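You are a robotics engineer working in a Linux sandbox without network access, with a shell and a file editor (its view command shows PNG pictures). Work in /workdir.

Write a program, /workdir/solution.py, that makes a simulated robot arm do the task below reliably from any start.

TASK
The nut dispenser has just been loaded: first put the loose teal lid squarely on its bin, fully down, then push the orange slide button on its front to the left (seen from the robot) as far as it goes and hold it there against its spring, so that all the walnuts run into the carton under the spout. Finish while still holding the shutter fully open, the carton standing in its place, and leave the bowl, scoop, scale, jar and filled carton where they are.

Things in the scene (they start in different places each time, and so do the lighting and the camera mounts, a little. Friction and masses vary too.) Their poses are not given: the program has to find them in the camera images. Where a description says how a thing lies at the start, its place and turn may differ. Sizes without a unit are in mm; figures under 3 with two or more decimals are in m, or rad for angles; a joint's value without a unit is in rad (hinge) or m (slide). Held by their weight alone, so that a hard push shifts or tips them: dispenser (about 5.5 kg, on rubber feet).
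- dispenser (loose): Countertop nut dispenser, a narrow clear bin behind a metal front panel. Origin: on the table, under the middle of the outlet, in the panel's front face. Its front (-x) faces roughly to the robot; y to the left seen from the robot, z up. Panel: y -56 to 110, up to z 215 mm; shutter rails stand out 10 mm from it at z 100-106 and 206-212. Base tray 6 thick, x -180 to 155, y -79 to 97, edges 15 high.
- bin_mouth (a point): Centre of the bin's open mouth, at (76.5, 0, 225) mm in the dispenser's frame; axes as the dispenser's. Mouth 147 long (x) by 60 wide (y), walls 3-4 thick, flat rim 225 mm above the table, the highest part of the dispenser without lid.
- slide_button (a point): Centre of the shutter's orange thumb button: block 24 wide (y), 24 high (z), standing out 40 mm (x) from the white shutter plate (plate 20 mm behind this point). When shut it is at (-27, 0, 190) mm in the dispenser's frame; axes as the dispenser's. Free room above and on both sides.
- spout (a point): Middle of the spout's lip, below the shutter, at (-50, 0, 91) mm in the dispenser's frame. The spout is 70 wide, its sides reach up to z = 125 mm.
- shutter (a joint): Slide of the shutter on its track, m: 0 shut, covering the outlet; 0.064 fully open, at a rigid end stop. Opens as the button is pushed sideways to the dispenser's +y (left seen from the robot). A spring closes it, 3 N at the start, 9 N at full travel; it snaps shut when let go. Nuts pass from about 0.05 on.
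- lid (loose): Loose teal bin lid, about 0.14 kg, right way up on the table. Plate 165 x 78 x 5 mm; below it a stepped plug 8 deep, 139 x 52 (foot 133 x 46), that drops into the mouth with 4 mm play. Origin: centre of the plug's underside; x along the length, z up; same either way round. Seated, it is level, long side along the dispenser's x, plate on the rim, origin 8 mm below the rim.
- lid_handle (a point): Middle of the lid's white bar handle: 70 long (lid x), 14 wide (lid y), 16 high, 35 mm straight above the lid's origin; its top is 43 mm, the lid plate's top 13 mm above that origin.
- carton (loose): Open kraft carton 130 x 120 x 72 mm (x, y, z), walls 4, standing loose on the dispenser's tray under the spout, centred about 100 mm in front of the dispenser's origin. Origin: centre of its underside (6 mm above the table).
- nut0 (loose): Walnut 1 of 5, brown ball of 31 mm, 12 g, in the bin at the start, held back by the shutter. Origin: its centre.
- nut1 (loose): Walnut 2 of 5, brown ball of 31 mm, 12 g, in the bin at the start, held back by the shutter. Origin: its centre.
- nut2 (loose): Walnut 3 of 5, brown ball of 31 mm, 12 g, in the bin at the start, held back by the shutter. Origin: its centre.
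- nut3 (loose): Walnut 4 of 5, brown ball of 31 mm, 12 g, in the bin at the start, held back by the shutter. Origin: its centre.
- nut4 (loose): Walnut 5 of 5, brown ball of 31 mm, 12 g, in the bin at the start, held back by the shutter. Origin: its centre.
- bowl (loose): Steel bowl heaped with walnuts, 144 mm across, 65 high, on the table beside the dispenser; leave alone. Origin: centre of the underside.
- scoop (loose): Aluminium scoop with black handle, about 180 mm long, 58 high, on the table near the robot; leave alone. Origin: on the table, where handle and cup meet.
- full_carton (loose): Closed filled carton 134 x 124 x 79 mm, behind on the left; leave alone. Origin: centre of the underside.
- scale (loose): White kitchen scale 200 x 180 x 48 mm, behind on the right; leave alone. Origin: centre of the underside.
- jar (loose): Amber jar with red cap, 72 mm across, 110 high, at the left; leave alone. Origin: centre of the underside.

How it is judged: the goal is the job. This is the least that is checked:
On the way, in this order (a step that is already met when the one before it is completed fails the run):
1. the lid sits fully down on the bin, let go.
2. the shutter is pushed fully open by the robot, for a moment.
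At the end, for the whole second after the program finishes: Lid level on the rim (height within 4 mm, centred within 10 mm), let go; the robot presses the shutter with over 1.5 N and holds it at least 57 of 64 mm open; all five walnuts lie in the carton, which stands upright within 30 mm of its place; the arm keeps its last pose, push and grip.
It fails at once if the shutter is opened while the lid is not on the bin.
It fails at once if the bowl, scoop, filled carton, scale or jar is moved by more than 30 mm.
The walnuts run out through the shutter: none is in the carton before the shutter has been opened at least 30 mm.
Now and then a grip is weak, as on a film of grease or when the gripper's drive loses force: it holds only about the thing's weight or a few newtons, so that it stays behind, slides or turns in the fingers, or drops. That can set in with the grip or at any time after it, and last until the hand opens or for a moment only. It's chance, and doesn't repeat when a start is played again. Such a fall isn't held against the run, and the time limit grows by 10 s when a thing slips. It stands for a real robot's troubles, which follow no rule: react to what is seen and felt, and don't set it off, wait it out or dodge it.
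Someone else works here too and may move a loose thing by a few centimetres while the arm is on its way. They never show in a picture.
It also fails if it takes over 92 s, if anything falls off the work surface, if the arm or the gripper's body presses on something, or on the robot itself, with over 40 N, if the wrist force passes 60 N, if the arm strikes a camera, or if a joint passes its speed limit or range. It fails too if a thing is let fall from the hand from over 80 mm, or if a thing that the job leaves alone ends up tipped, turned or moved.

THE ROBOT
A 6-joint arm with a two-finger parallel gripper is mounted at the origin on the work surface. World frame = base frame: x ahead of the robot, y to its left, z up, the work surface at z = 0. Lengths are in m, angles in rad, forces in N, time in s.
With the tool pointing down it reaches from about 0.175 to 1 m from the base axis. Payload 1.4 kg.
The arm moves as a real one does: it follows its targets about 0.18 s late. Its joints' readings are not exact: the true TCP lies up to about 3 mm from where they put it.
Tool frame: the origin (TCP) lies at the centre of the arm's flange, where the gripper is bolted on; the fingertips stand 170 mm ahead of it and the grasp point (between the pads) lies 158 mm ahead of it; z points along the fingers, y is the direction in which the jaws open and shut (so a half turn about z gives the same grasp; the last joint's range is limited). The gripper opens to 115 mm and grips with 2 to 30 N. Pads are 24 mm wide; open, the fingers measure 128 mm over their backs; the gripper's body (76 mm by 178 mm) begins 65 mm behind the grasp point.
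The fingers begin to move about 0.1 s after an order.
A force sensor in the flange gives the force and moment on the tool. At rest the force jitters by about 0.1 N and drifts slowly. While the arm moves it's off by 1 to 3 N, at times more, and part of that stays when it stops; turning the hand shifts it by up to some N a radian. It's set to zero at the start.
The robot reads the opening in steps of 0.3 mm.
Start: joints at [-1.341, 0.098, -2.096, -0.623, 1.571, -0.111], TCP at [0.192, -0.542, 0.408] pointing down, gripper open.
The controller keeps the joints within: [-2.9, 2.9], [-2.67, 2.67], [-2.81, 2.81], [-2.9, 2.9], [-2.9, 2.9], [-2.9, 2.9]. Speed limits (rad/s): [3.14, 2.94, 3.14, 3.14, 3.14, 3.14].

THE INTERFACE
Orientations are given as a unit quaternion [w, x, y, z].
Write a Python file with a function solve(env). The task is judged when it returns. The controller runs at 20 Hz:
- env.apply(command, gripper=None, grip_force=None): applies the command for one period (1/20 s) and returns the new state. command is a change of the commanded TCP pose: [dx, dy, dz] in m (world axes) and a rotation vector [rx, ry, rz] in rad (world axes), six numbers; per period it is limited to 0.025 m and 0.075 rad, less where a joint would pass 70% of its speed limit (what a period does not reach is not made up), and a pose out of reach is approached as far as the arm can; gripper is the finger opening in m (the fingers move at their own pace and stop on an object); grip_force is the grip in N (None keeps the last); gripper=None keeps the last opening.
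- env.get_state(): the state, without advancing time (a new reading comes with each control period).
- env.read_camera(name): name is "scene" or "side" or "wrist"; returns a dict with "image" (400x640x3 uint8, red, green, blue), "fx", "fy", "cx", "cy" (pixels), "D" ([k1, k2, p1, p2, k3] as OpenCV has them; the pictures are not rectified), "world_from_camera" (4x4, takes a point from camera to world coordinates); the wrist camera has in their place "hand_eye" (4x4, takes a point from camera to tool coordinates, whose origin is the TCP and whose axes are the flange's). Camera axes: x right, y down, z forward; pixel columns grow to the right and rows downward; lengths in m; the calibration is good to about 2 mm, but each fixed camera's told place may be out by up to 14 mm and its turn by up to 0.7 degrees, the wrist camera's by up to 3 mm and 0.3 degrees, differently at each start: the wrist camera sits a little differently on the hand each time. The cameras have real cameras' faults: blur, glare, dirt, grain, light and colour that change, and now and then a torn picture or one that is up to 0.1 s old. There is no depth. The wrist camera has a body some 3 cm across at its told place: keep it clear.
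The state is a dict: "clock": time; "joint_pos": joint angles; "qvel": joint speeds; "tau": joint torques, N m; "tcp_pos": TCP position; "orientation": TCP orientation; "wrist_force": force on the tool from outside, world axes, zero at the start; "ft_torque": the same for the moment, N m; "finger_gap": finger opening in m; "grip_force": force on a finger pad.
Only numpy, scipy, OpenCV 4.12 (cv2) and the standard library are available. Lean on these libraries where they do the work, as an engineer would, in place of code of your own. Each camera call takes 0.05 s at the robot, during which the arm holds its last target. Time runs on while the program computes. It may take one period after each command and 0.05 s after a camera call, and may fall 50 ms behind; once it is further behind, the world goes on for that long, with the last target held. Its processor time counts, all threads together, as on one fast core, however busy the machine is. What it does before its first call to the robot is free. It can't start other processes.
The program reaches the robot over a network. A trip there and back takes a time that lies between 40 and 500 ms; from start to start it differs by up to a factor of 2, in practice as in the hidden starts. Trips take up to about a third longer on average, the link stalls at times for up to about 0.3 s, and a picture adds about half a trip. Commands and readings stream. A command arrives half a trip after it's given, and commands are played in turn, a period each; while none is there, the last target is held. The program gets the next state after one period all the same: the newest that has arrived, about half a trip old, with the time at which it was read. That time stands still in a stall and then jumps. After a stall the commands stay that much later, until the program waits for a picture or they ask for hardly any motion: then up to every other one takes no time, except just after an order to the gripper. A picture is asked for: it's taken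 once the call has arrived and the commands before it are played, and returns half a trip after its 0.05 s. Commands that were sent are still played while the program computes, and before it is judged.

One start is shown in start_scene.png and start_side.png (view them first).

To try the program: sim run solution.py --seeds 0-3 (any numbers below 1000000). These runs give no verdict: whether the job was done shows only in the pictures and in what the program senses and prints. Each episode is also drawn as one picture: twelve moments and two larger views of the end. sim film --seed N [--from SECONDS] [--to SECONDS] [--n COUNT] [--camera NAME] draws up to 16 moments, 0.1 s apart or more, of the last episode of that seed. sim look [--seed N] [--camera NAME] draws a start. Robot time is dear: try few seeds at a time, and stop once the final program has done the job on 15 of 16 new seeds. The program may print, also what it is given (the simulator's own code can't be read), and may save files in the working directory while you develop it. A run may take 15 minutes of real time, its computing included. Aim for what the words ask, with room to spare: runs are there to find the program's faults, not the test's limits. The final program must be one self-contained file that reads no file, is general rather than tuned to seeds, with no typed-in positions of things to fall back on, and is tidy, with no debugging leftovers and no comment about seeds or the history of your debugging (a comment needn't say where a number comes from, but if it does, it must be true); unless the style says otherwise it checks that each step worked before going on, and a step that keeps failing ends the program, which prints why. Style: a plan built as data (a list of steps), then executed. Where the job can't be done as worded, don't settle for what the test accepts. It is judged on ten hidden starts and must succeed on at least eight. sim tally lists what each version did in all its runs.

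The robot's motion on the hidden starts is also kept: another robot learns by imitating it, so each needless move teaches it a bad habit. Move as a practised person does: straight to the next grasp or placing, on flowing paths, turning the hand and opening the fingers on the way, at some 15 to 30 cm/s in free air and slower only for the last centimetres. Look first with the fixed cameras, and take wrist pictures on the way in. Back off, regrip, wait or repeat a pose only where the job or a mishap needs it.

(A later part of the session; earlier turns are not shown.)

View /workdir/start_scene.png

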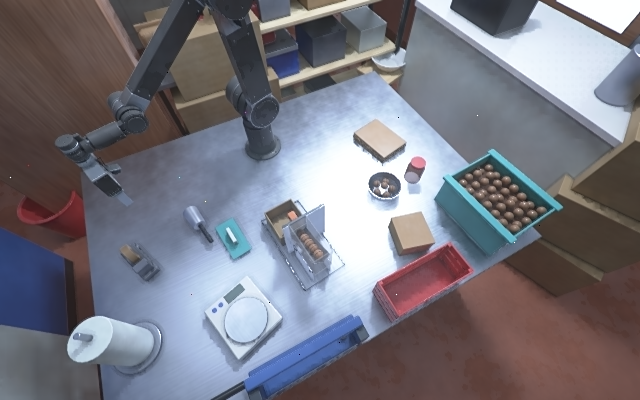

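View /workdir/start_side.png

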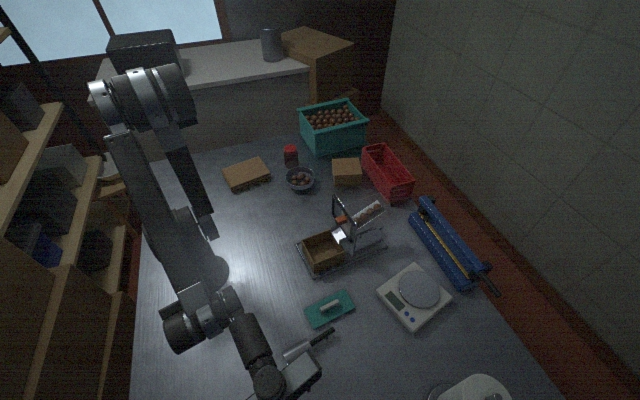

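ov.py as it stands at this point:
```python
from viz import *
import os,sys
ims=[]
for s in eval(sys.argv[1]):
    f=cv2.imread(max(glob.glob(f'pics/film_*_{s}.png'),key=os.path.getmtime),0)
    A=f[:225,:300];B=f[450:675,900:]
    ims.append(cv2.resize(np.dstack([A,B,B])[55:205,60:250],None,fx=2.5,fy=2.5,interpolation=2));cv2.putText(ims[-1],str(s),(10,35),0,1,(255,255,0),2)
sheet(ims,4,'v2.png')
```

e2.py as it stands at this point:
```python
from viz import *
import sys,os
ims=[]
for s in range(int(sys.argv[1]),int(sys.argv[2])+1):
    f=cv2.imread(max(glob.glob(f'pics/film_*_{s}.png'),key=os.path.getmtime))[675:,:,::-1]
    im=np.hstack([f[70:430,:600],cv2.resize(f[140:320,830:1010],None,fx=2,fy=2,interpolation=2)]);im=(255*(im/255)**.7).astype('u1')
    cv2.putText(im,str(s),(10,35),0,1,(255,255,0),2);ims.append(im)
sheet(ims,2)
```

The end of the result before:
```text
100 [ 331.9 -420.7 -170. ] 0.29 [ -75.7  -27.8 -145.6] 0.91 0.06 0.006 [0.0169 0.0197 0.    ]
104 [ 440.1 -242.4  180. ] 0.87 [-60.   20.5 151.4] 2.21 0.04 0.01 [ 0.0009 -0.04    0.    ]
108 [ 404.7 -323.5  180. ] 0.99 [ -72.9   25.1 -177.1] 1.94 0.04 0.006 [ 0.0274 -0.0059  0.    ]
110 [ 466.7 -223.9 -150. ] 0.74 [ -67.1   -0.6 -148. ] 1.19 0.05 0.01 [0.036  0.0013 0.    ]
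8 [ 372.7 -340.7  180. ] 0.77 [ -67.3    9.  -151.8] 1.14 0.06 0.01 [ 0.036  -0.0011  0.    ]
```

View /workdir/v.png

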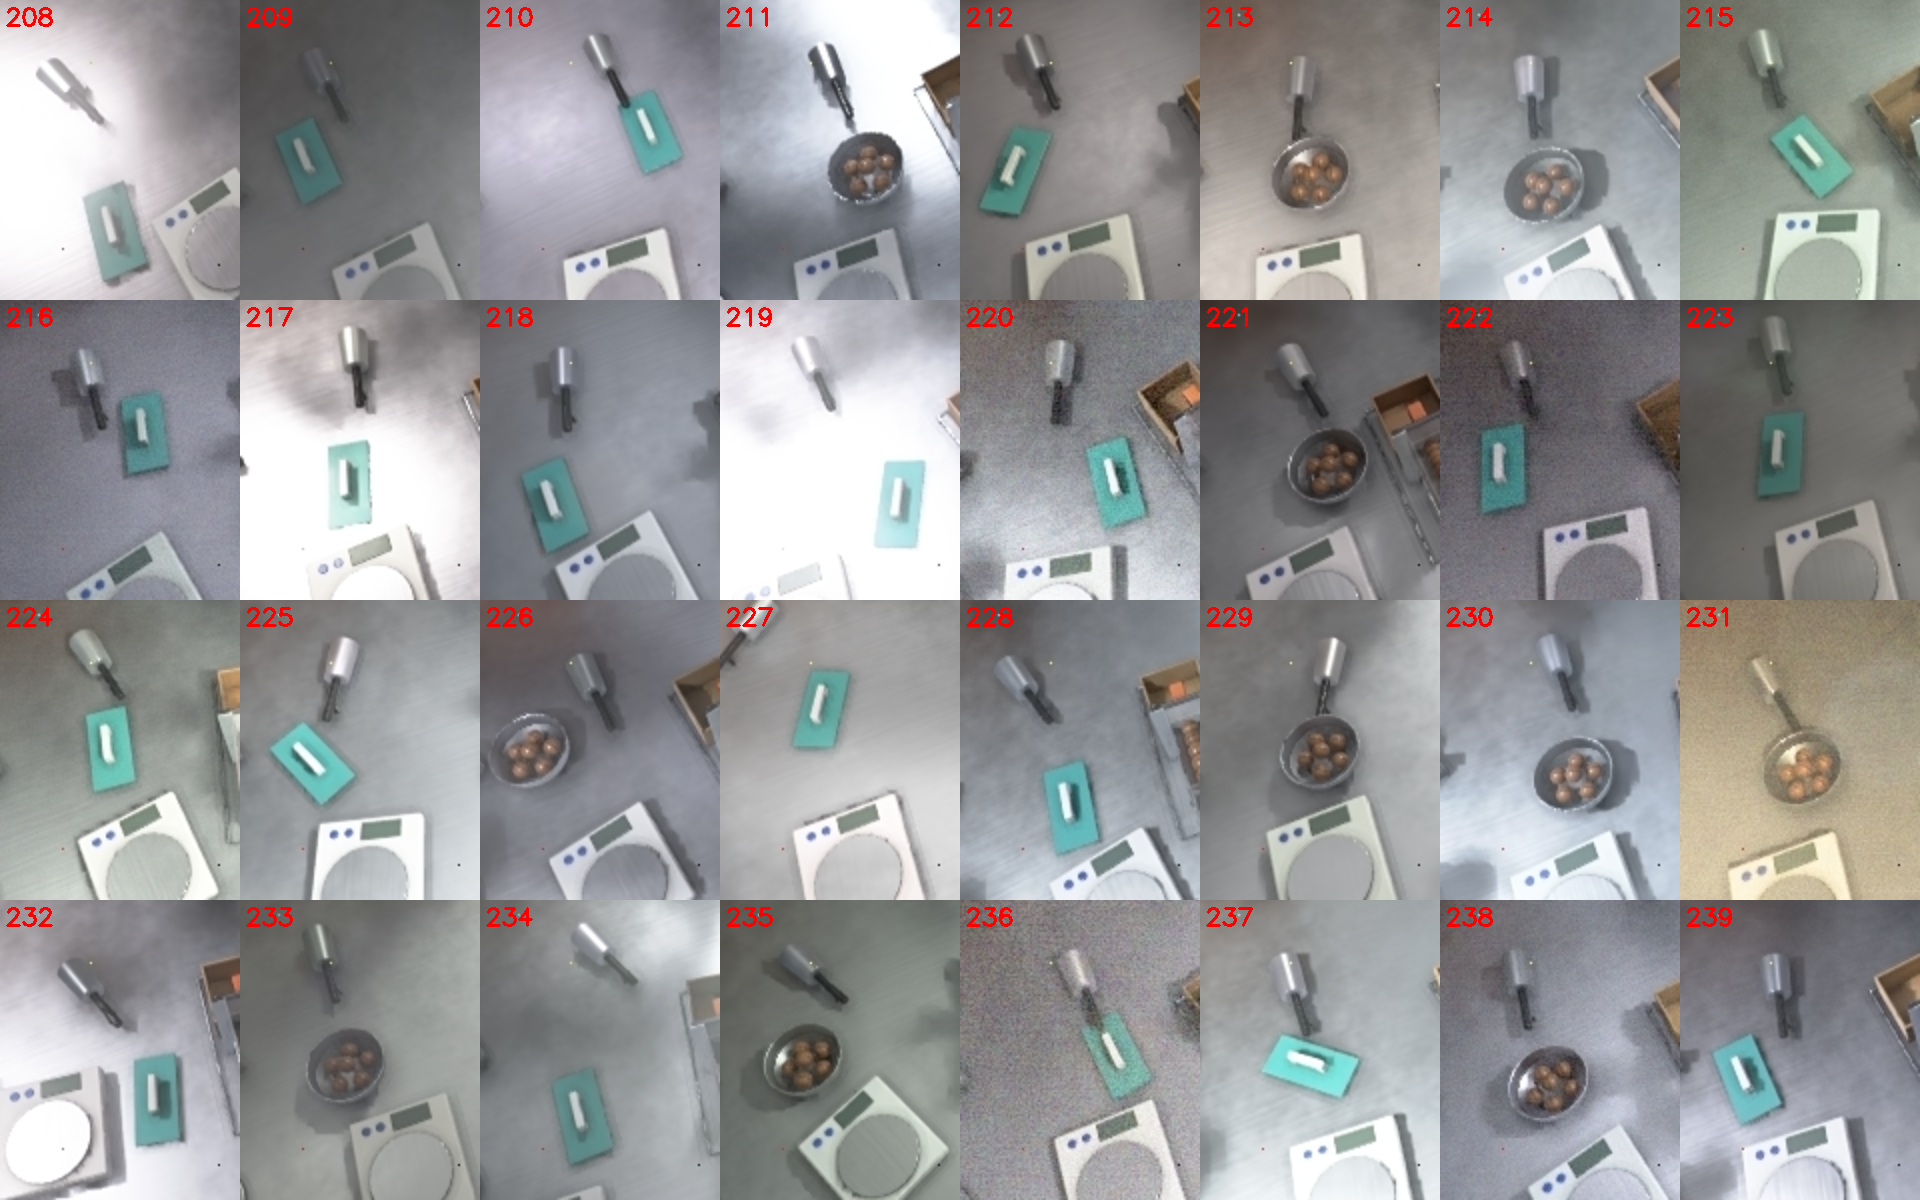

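```bash
cd /workdir; for s in 210 236 237 224 208 219 231 215; do sim run solution.py --seeds $s | grep -v -e drawn -e printed -e '^1 run'; sim tally | tail -1 | grep -o 'largest.*'; done; sed -i 's/for s in range(int(sys.argv\[1\]),int(sys.argv\[2\])+1)/for s in eval(sys.argv[1])/' e2.py; L="[210,236,237,224,208,219,231,215]"; python3 e2.py $L; python3 ov.py $L
```

View /workdir/v.png

View /workdir/v2.png

```text
seed 210: ran (20.77 s, 0.26 s of it while the program computed)
  peaks (forces smoothed over 0.04 s; joint_speed as a share of its limit): {'wrist_N': 16.71, 'joint_speed': 0.27}; upsets: ['lid was moved 23 mm at 2.4 s']
    Done: the lid is seated, the shutter is held open and no walnut shows in the bin.
largest shift of a thing to be left alone 8 mm
seed 236: ran (20.17 s, 0.19 s of it while the program computed)
  peaks (forces smoothed over 0.04 s; joint_speed as a share of its limit): {'wrist_N': 16.11, 'joint_speed': 0.22}
    Done: the lid is seated, the shutter is held open and no walnut shows in the bin.
largest shift of a thing to be left alone 8 mm
seed 237: ran (21.15 s, 0.26 s of it while the program computed)
  peaks (forces smoothed over 0.04 s; joint_speed as a share of its limit): {'wrist_N': 16.59, 'joint_speed': 0.34}; upsets: ['lid was moved 26 mm at 3.2 s']
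    Done: the lid is seated, the shutter is held open and no walnut shows in the bin.
largest shift of a thing to be left alone 8 mm
seed 224: ran (18.68 s, 0.2 s of it while the program computed)
  peaks (forces smoothed over 0.04 s; joint_speed as a share of its limit): {'wrist_N': 14.87, 'joint_speed': 0.22}
    Done: the lid is seated, the shutter is held open and no walnut shows in the bin.
largest shift of a thing to be left alone 8 mm
seed 208: ran (20.02 s, 0.19 s of it while the program computed)
  peaks (forces smoothed over 0.04 s; joint_speed as a share of its limit): {'wrist_N': 16.07, 'joint_speed': 0.19}
    Done: the lid is seated, the shutter is held open and no walnut shows in the bin.
largest shift of a thing to be left alone 8 mm
seed 219: ran (19.91 s, 0.17 s of it while the program computed)
  peaks (forces smoothed over 0.04 s; joint_speed as a share of its limit): {'wrist_N': 16.54, 'joint_speed': 0.23}; upsets: ['lid was moved 19 mm at 2.4 s']
    Done: the lid is seated, the shutter is held open and no walnut shows in the bin.
largest shift of a thing to be left alone 8 mm
seed 231: ran (20.88 s, 0.19 s of it while the program computed)
  peaks (forces smoothed over 0.04 s; joint_speed as a share of its limit): {'wrist_N': 15.99, 'joint_speed': 0.23}; upsets: ['lid was moved 26 mm at 3.7 s']
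    Done: the lid is seated, the shutter is held open and no walnut shows in the bin.
largest shift of a thing to be left alone 8 mm
seed 215: ran (19.5 s, 0.2 s of it while the program computed)
  peaks (forces smoothed over 0.04 s; joint_speed as a share of its limit): {'wrist_N': 18.25, 'joint_speed': 0.25}; upsets: ['lid was moved 25 mm at 2.0 s']
    Done: the lid is seated, the shutter is held open and no walnut shows in the bin.
largest shift of a thing to be left alone 8 mm
```

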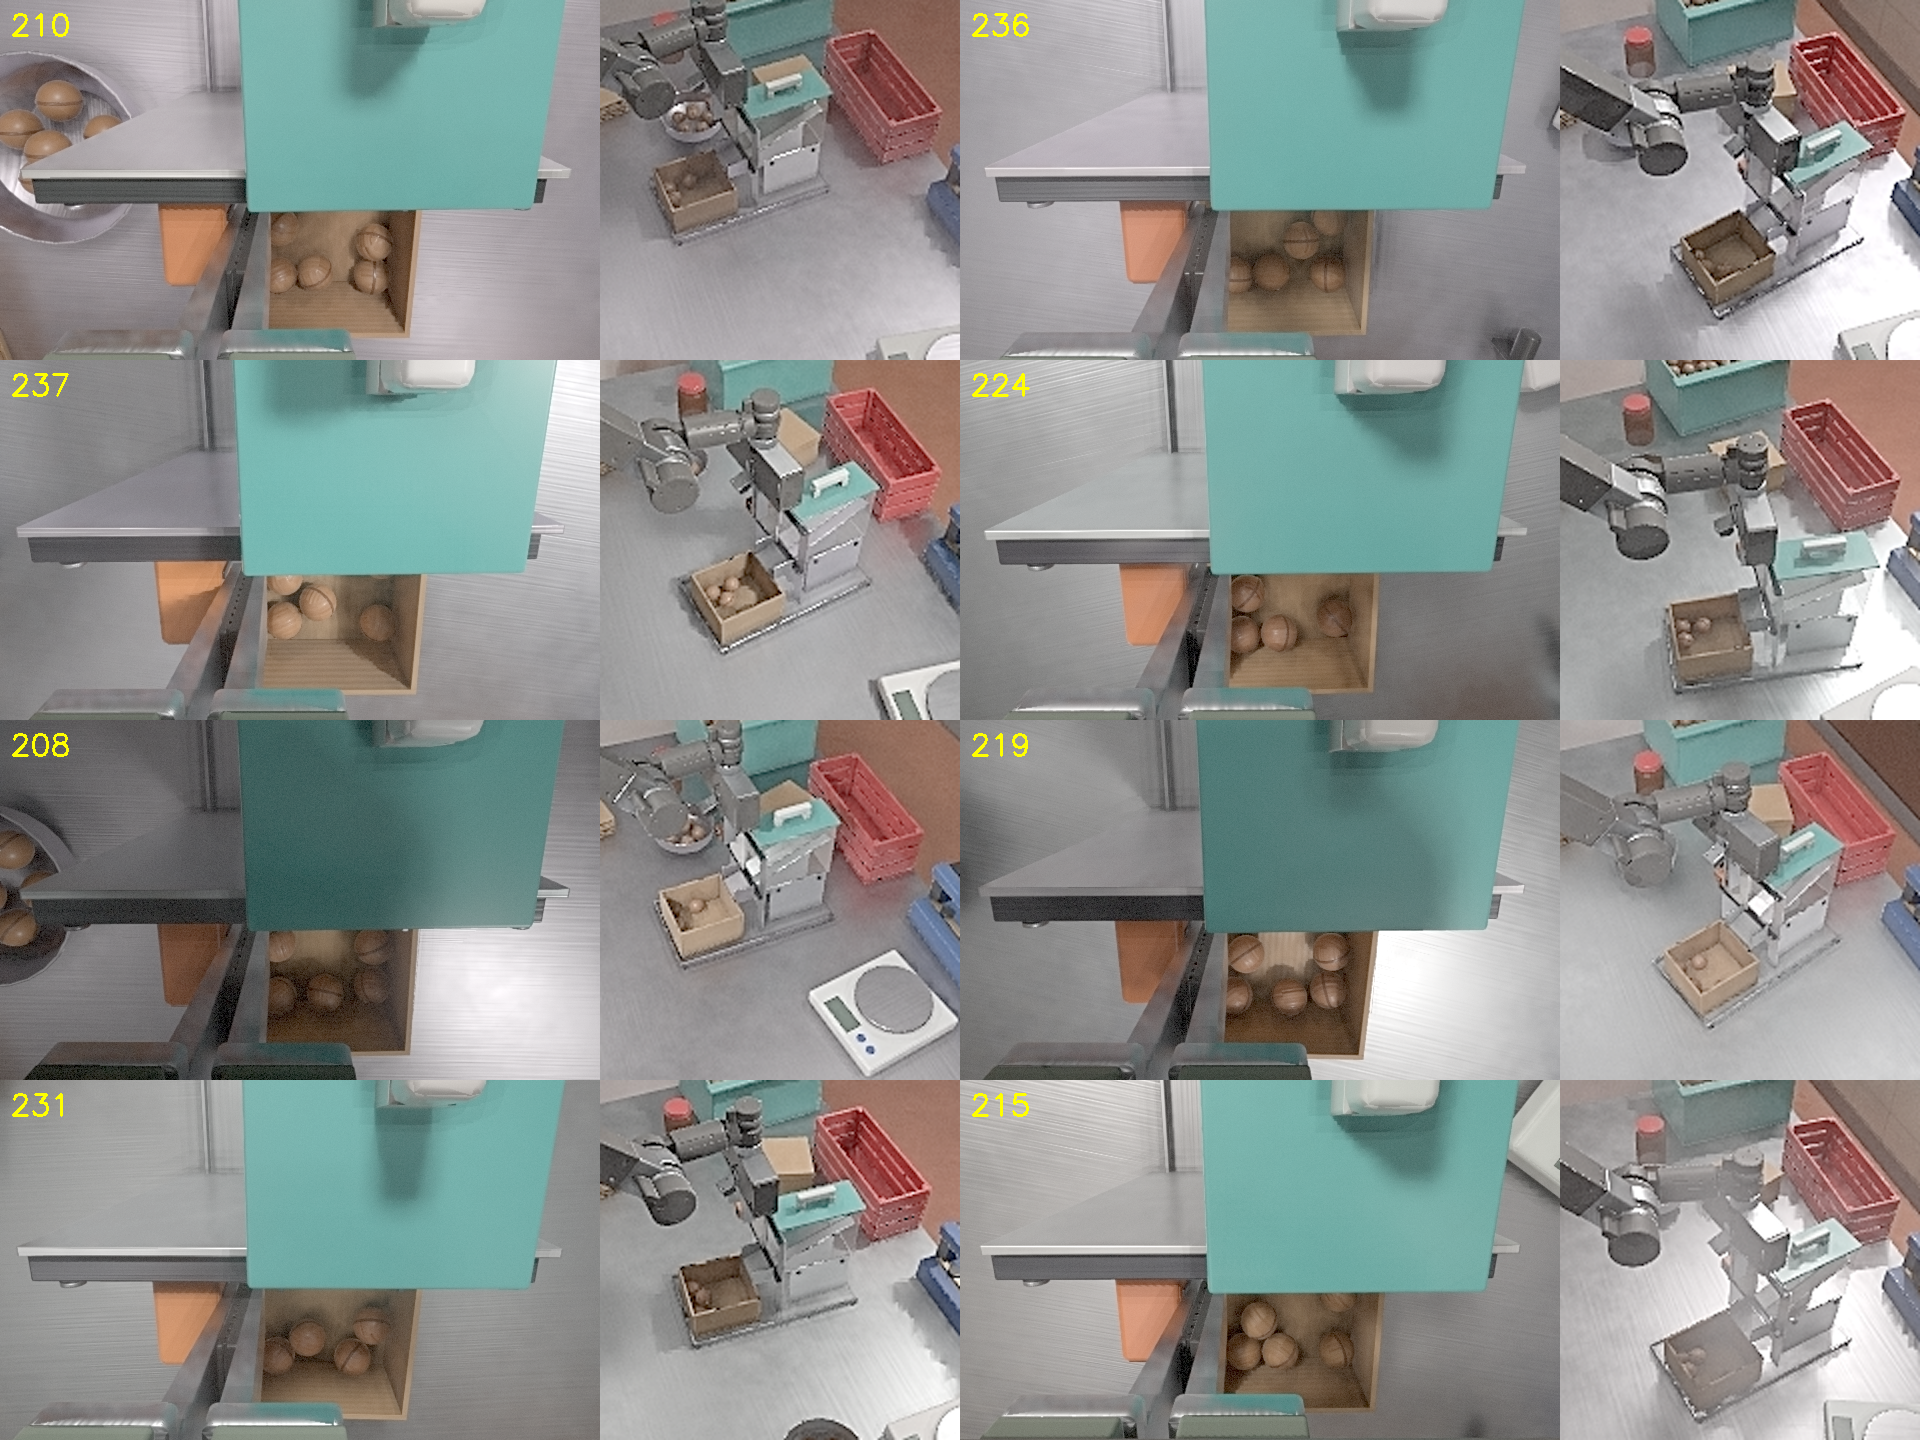

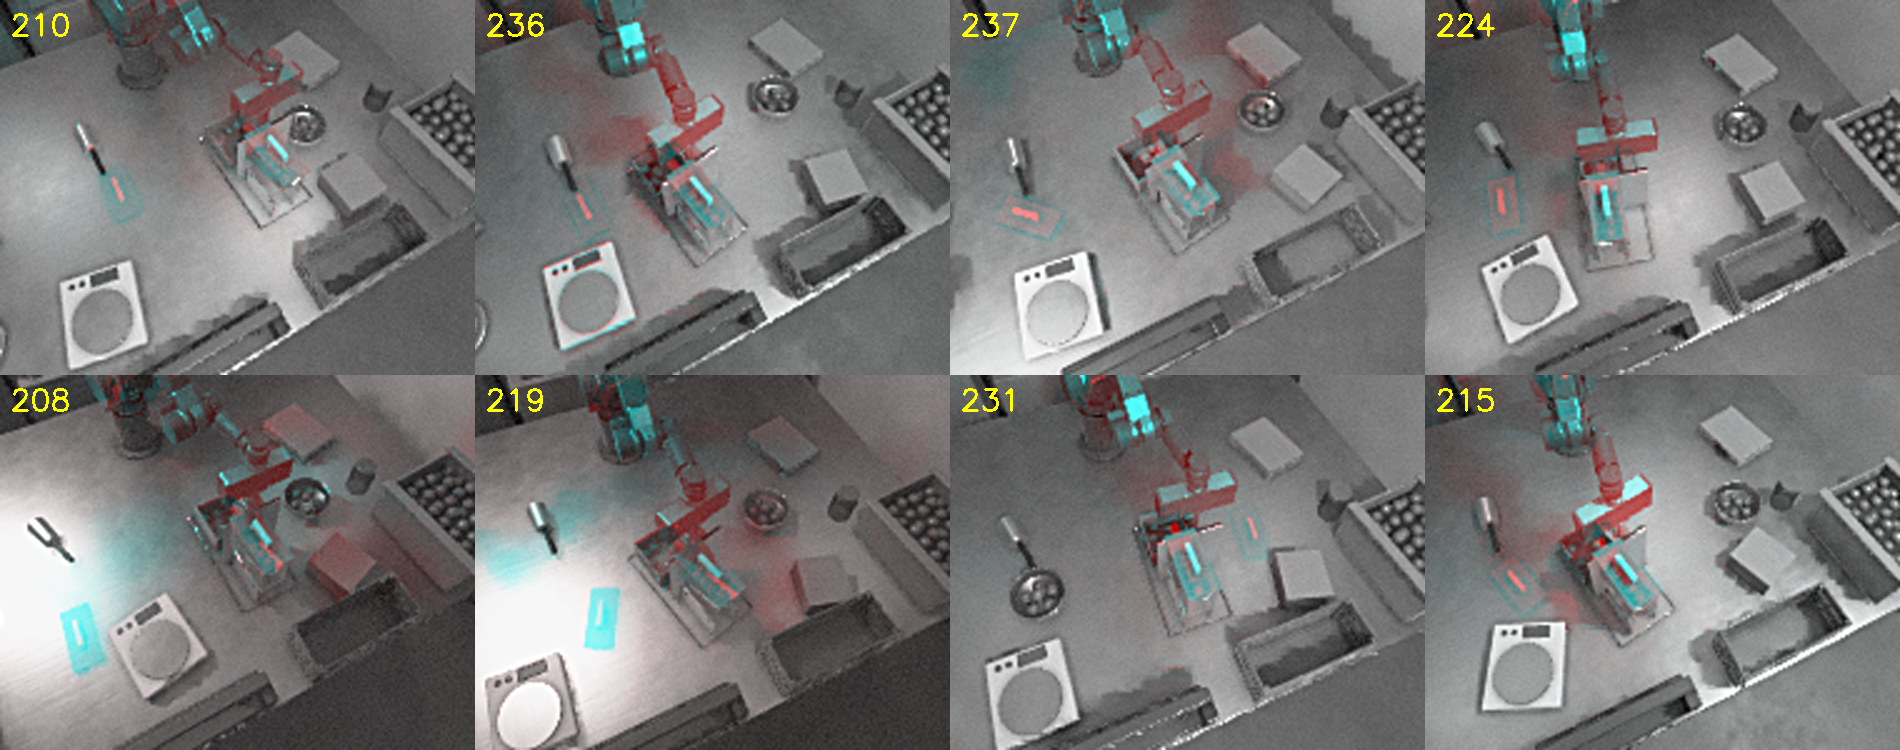

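```bash
cd /workdir; for s in 210 236; do f=$(sim film --seed $s --from 3.0 --to 7.0 --n 9 --camera wrist | grep -o '/workdir.*png'); mv $f w$s.png; f=$(sim film --seed $s --from 0 --to 19 --n 2 --camera scene | grep -o '/workdir.*png'); mv $f o$s.png; done; python3 -c "
import cv2,numpy as np
cv2.imwrite('v.png',np.vstack([cv2.imread(f'w{s}.png') for s in (210,236)]))
o=[]
for s in (210,236):
    f=cv2.imread(f'o{s}.png',0);print(f.shape);w=f.shape[1]//2;A,B=f[:450,:w],f[:450,w:]
    o.append(cv2.resize(np.dstack([A,B,B])[190:400,150:270],None,fx=5,fy=5,interpolation=2))
    for n,sl in (('scoop',np.s_[200:245,170:215]),('scale',np.s_[305:395,165:255])):
        print(s,n,cv2.findTransformECC(A[sl],B[sl],np.eye(2,3,dtype='f4'),cv2.MOTION_EUCLIDEAN)[1].round(3))
cv2.imwrite('v2.png',np.hstack(o))"
```

View /workdir/v.png

View /workdir/v2.png

```text
(450, 1200)
210 scoop [[ 1.     0.01  -0.952]
 [-0.01   1.    -1.318]]
210 scale [[ 1.     0.001 -0.034]
 [-0.001  1.     0.015]]
(450, 1200)
236 scoop [[ 1.     0.002 -0.267]
 [-0.002  1.     0.242]]
236 scale [[ 1.    -0.006  0.531]
 [ 0.006  1.     1.19 ]]
```

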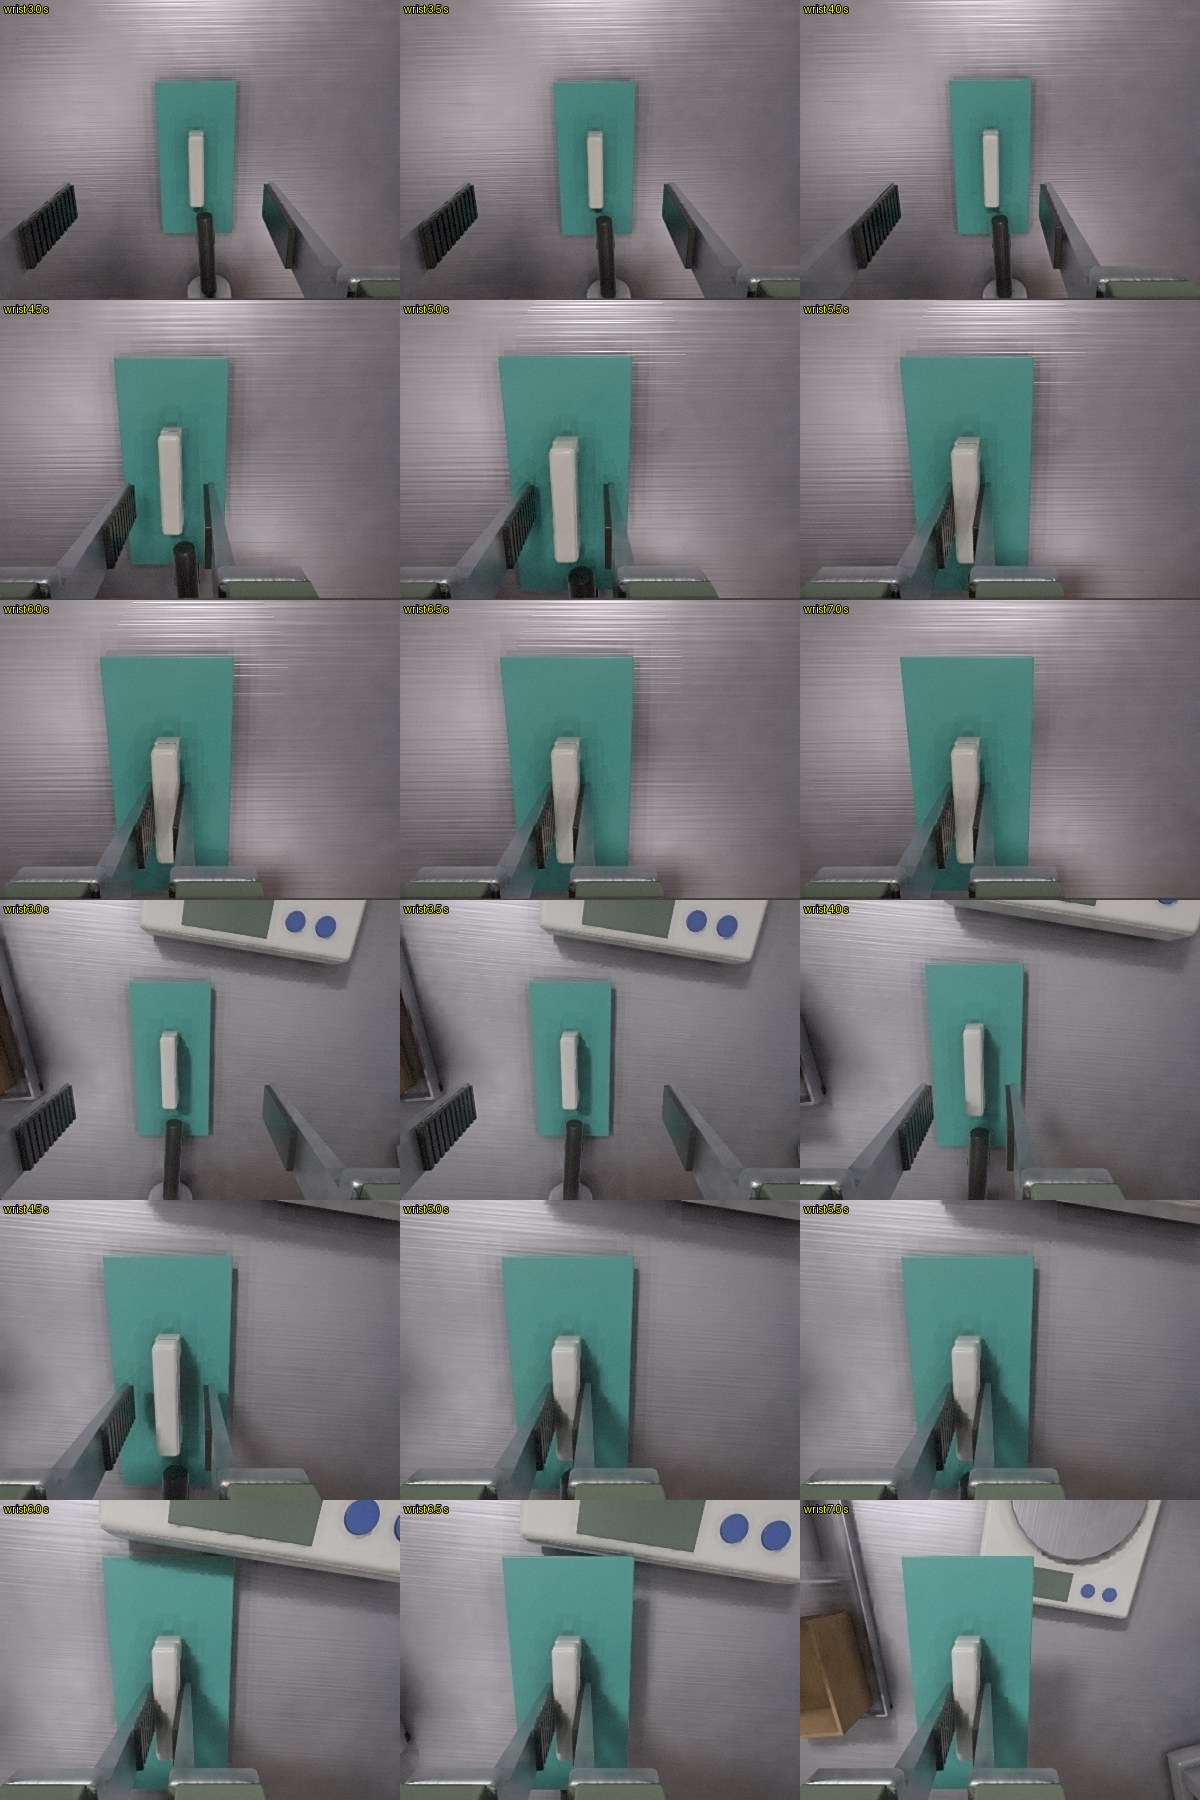

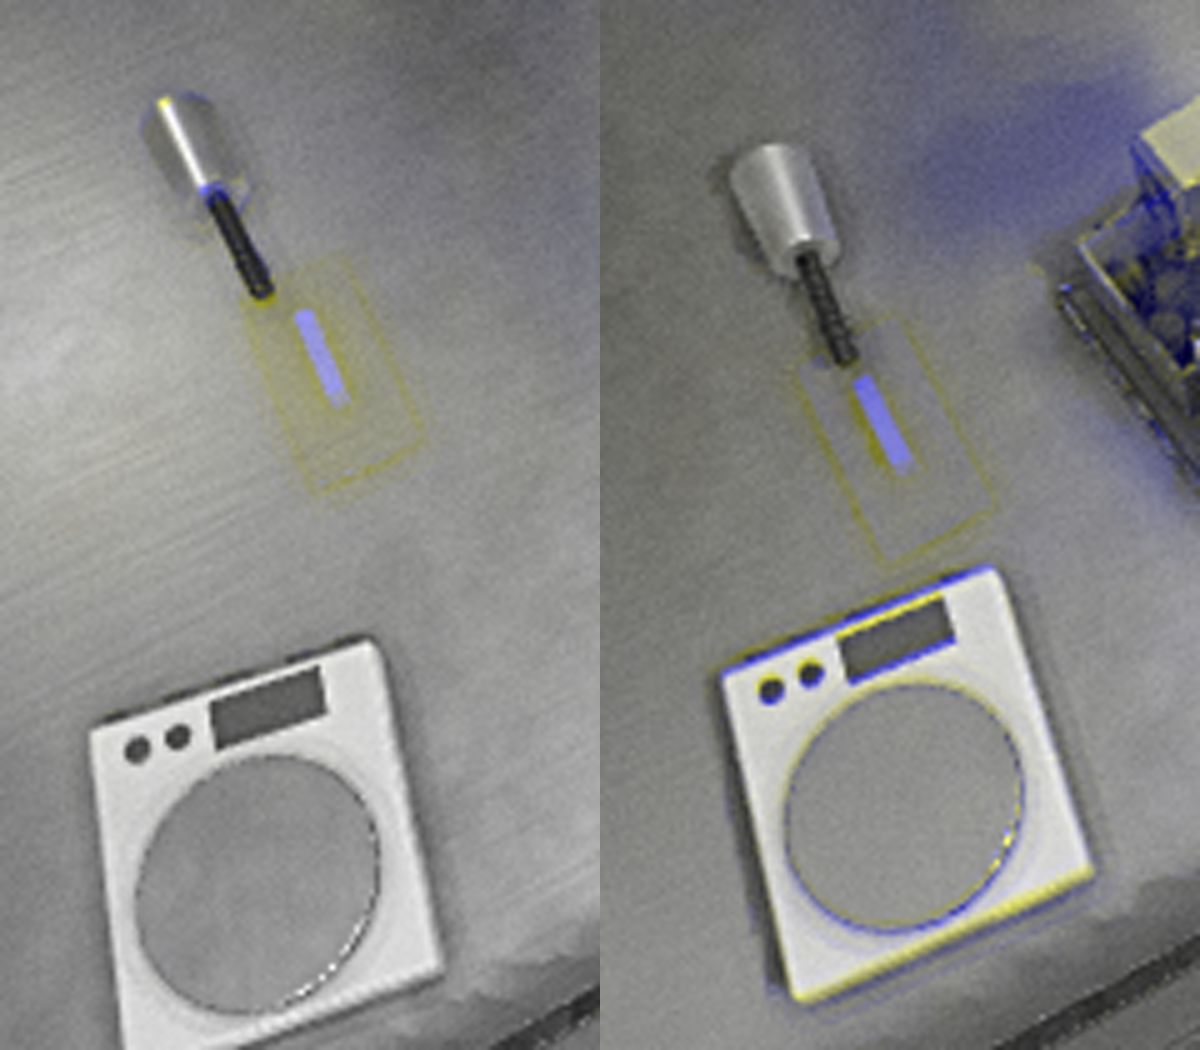

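```bash
cd /workdir; for t in 2.2 3.5; do f=$(sim film --seed 210 --from 0 --to $t --n 2 --camera scene | grep -o '/workdir.*png'); mv $f o$t.png; done; f=$(sim film --seed 210 --from 2.2 --to 3.0 --n 9 --camera wrist | grep -o '/workdir.*png'); mv $f w.png; python3 -c "
import cv2,numpy as np
o=[]
for t in ('2.2','3.5','210'):
    f=cv2.imread(f'o{t}.png',0);A,B=f[:,:600],f[:,600:]
    o.append(cv2.resize(np.dstack([A,B,B])[195:275,160:240],None,fx=5,fy=5,interpolation=2))
cv2.imwrite('v.png',np.vstack([np.hstack(o),cv2.imread('w.png')]))"; sim tally | tail -1; grep -n -i -E 'seed|pickle|open\(|debug|TODO' solution.py; python3 - <<'E'
import ast,re
s=open('/workdir/solution.py').read();t=ast.parse(s)
names={n.name for n in ast.walk(t) if isinstance(n,(ast.FunctionDef,ast.ClassDef))}|{n.id for n in ast.walk(t) if isinstance(n,ast.Name)}|{a.asname or a.name for n in ast.walk(t) if isinstance(n,(ast.Import,ast.ImportFrom)) for a in n.names}
print('used once:',[n for n in names if len(re.findall(r'\b'+n+r'\b',s))==1 and n not in dir(__builtins__)],len(s.splitlines()))
E
```

View /workdir/v.png

```text
version 22, solution.py as it stands: 16 runs, on seeds 200-208,210,215,219,224,231,236-237; peak wrist force 20 N, highest fall 67 mm, largest shift of a thing to be left alone 8 mm
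used once: ['solve'] 1054
```

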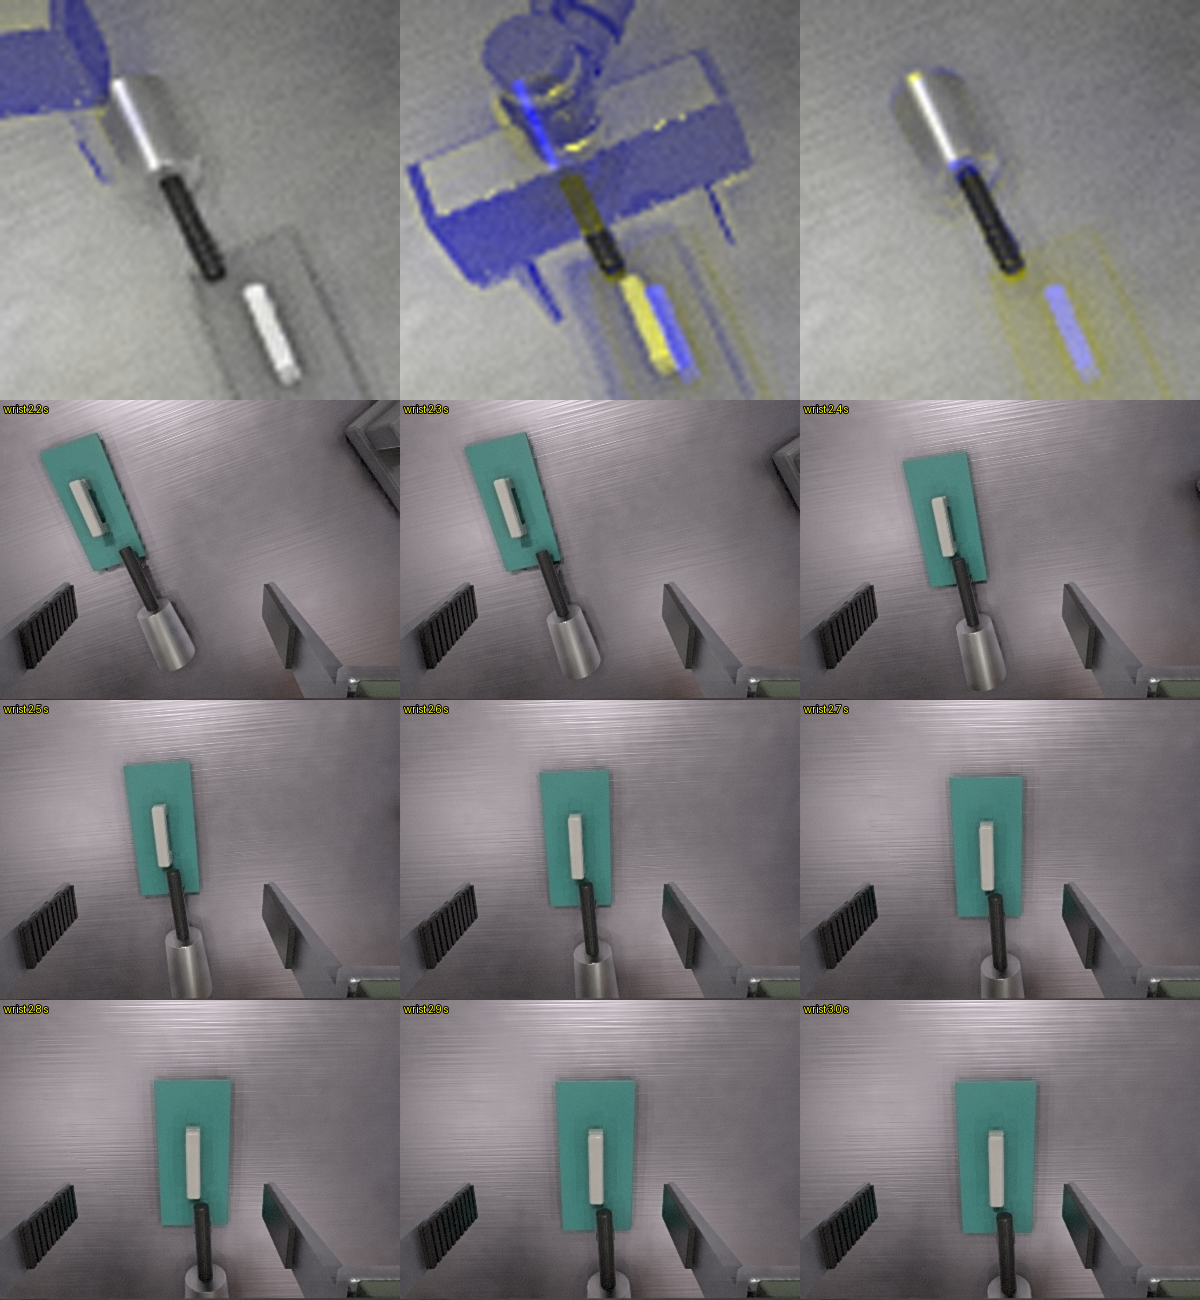

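```bash
cd /workdir; python3 -c "
import cv2,numpy as np
from scipy.ndimage import map_coordinates as m
np.set_printoptions(linewidth=200)
d=np.array([42,95.]);d/=np.hypot(*d);p=np.array([160+213/5-.4,195+272/5-.4]);n=d[::-1]*(1,-1);o=[]
for t,k in (('2.2',0),('2.2',1),('3.5',1),('210',1)):
    F=cv2.imread(f'o{t}.png')[:,600*k:600*k+600];f=F[...,1].astype(float)
    print(t,k,np.mean([m(f,(p+w*n+np.arange(-4,6,.5)[:,None]*d).T[::-1],order=1) for w in(-.7,0,.7)],0).round())
    o.append(cv2.resize(F[232:262,188:218],None,fx=12,fy=12,interpolation=0));cv2.line(o[-1],(0,228),(360,228),(0,0,255))
cv2.imwrite('v.png',np.hstack(o))"; grep -oE '^ *(def|class) \w+' solution.py | sort | uniq -d; wc -l solution.py
```

View /workdir/v.png

```text
2.2 0 [ 54.  59.  58.  54.  56.  59.  61.  65.  64.  52.  46.  61.  86. 110. 123. 128. 130. 132. 132. 133.]
2.2 1 [ 54.  59.  58.  54.  56.  59.  61.  66.  65.  52.  47.  61.  87. 111. 125. 130. 132. 134. 135. 135.]
3.5 1 [ 56.  56.  62.  74.  72.  55.  46.  50.  63.  86. 103. 113. 125. 141. 141. 140. 143. 146. 151. 157.]
210 1 [ 52.  50.  56.  68.  70.  58.  54.  61.  80. 113. 137. 143. 142. 139. 139. 138. 137. 138. 141. 145.]
    def __init__
1054 solution.py
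```

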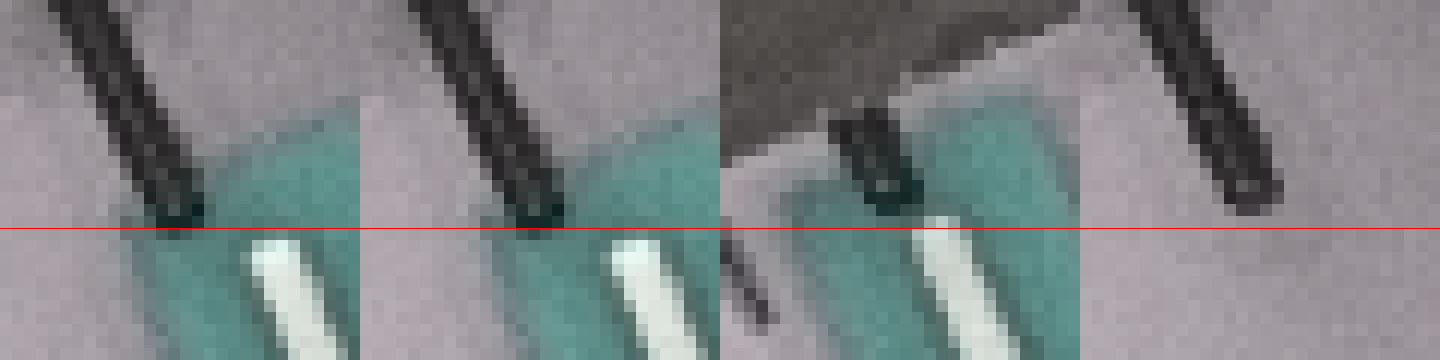

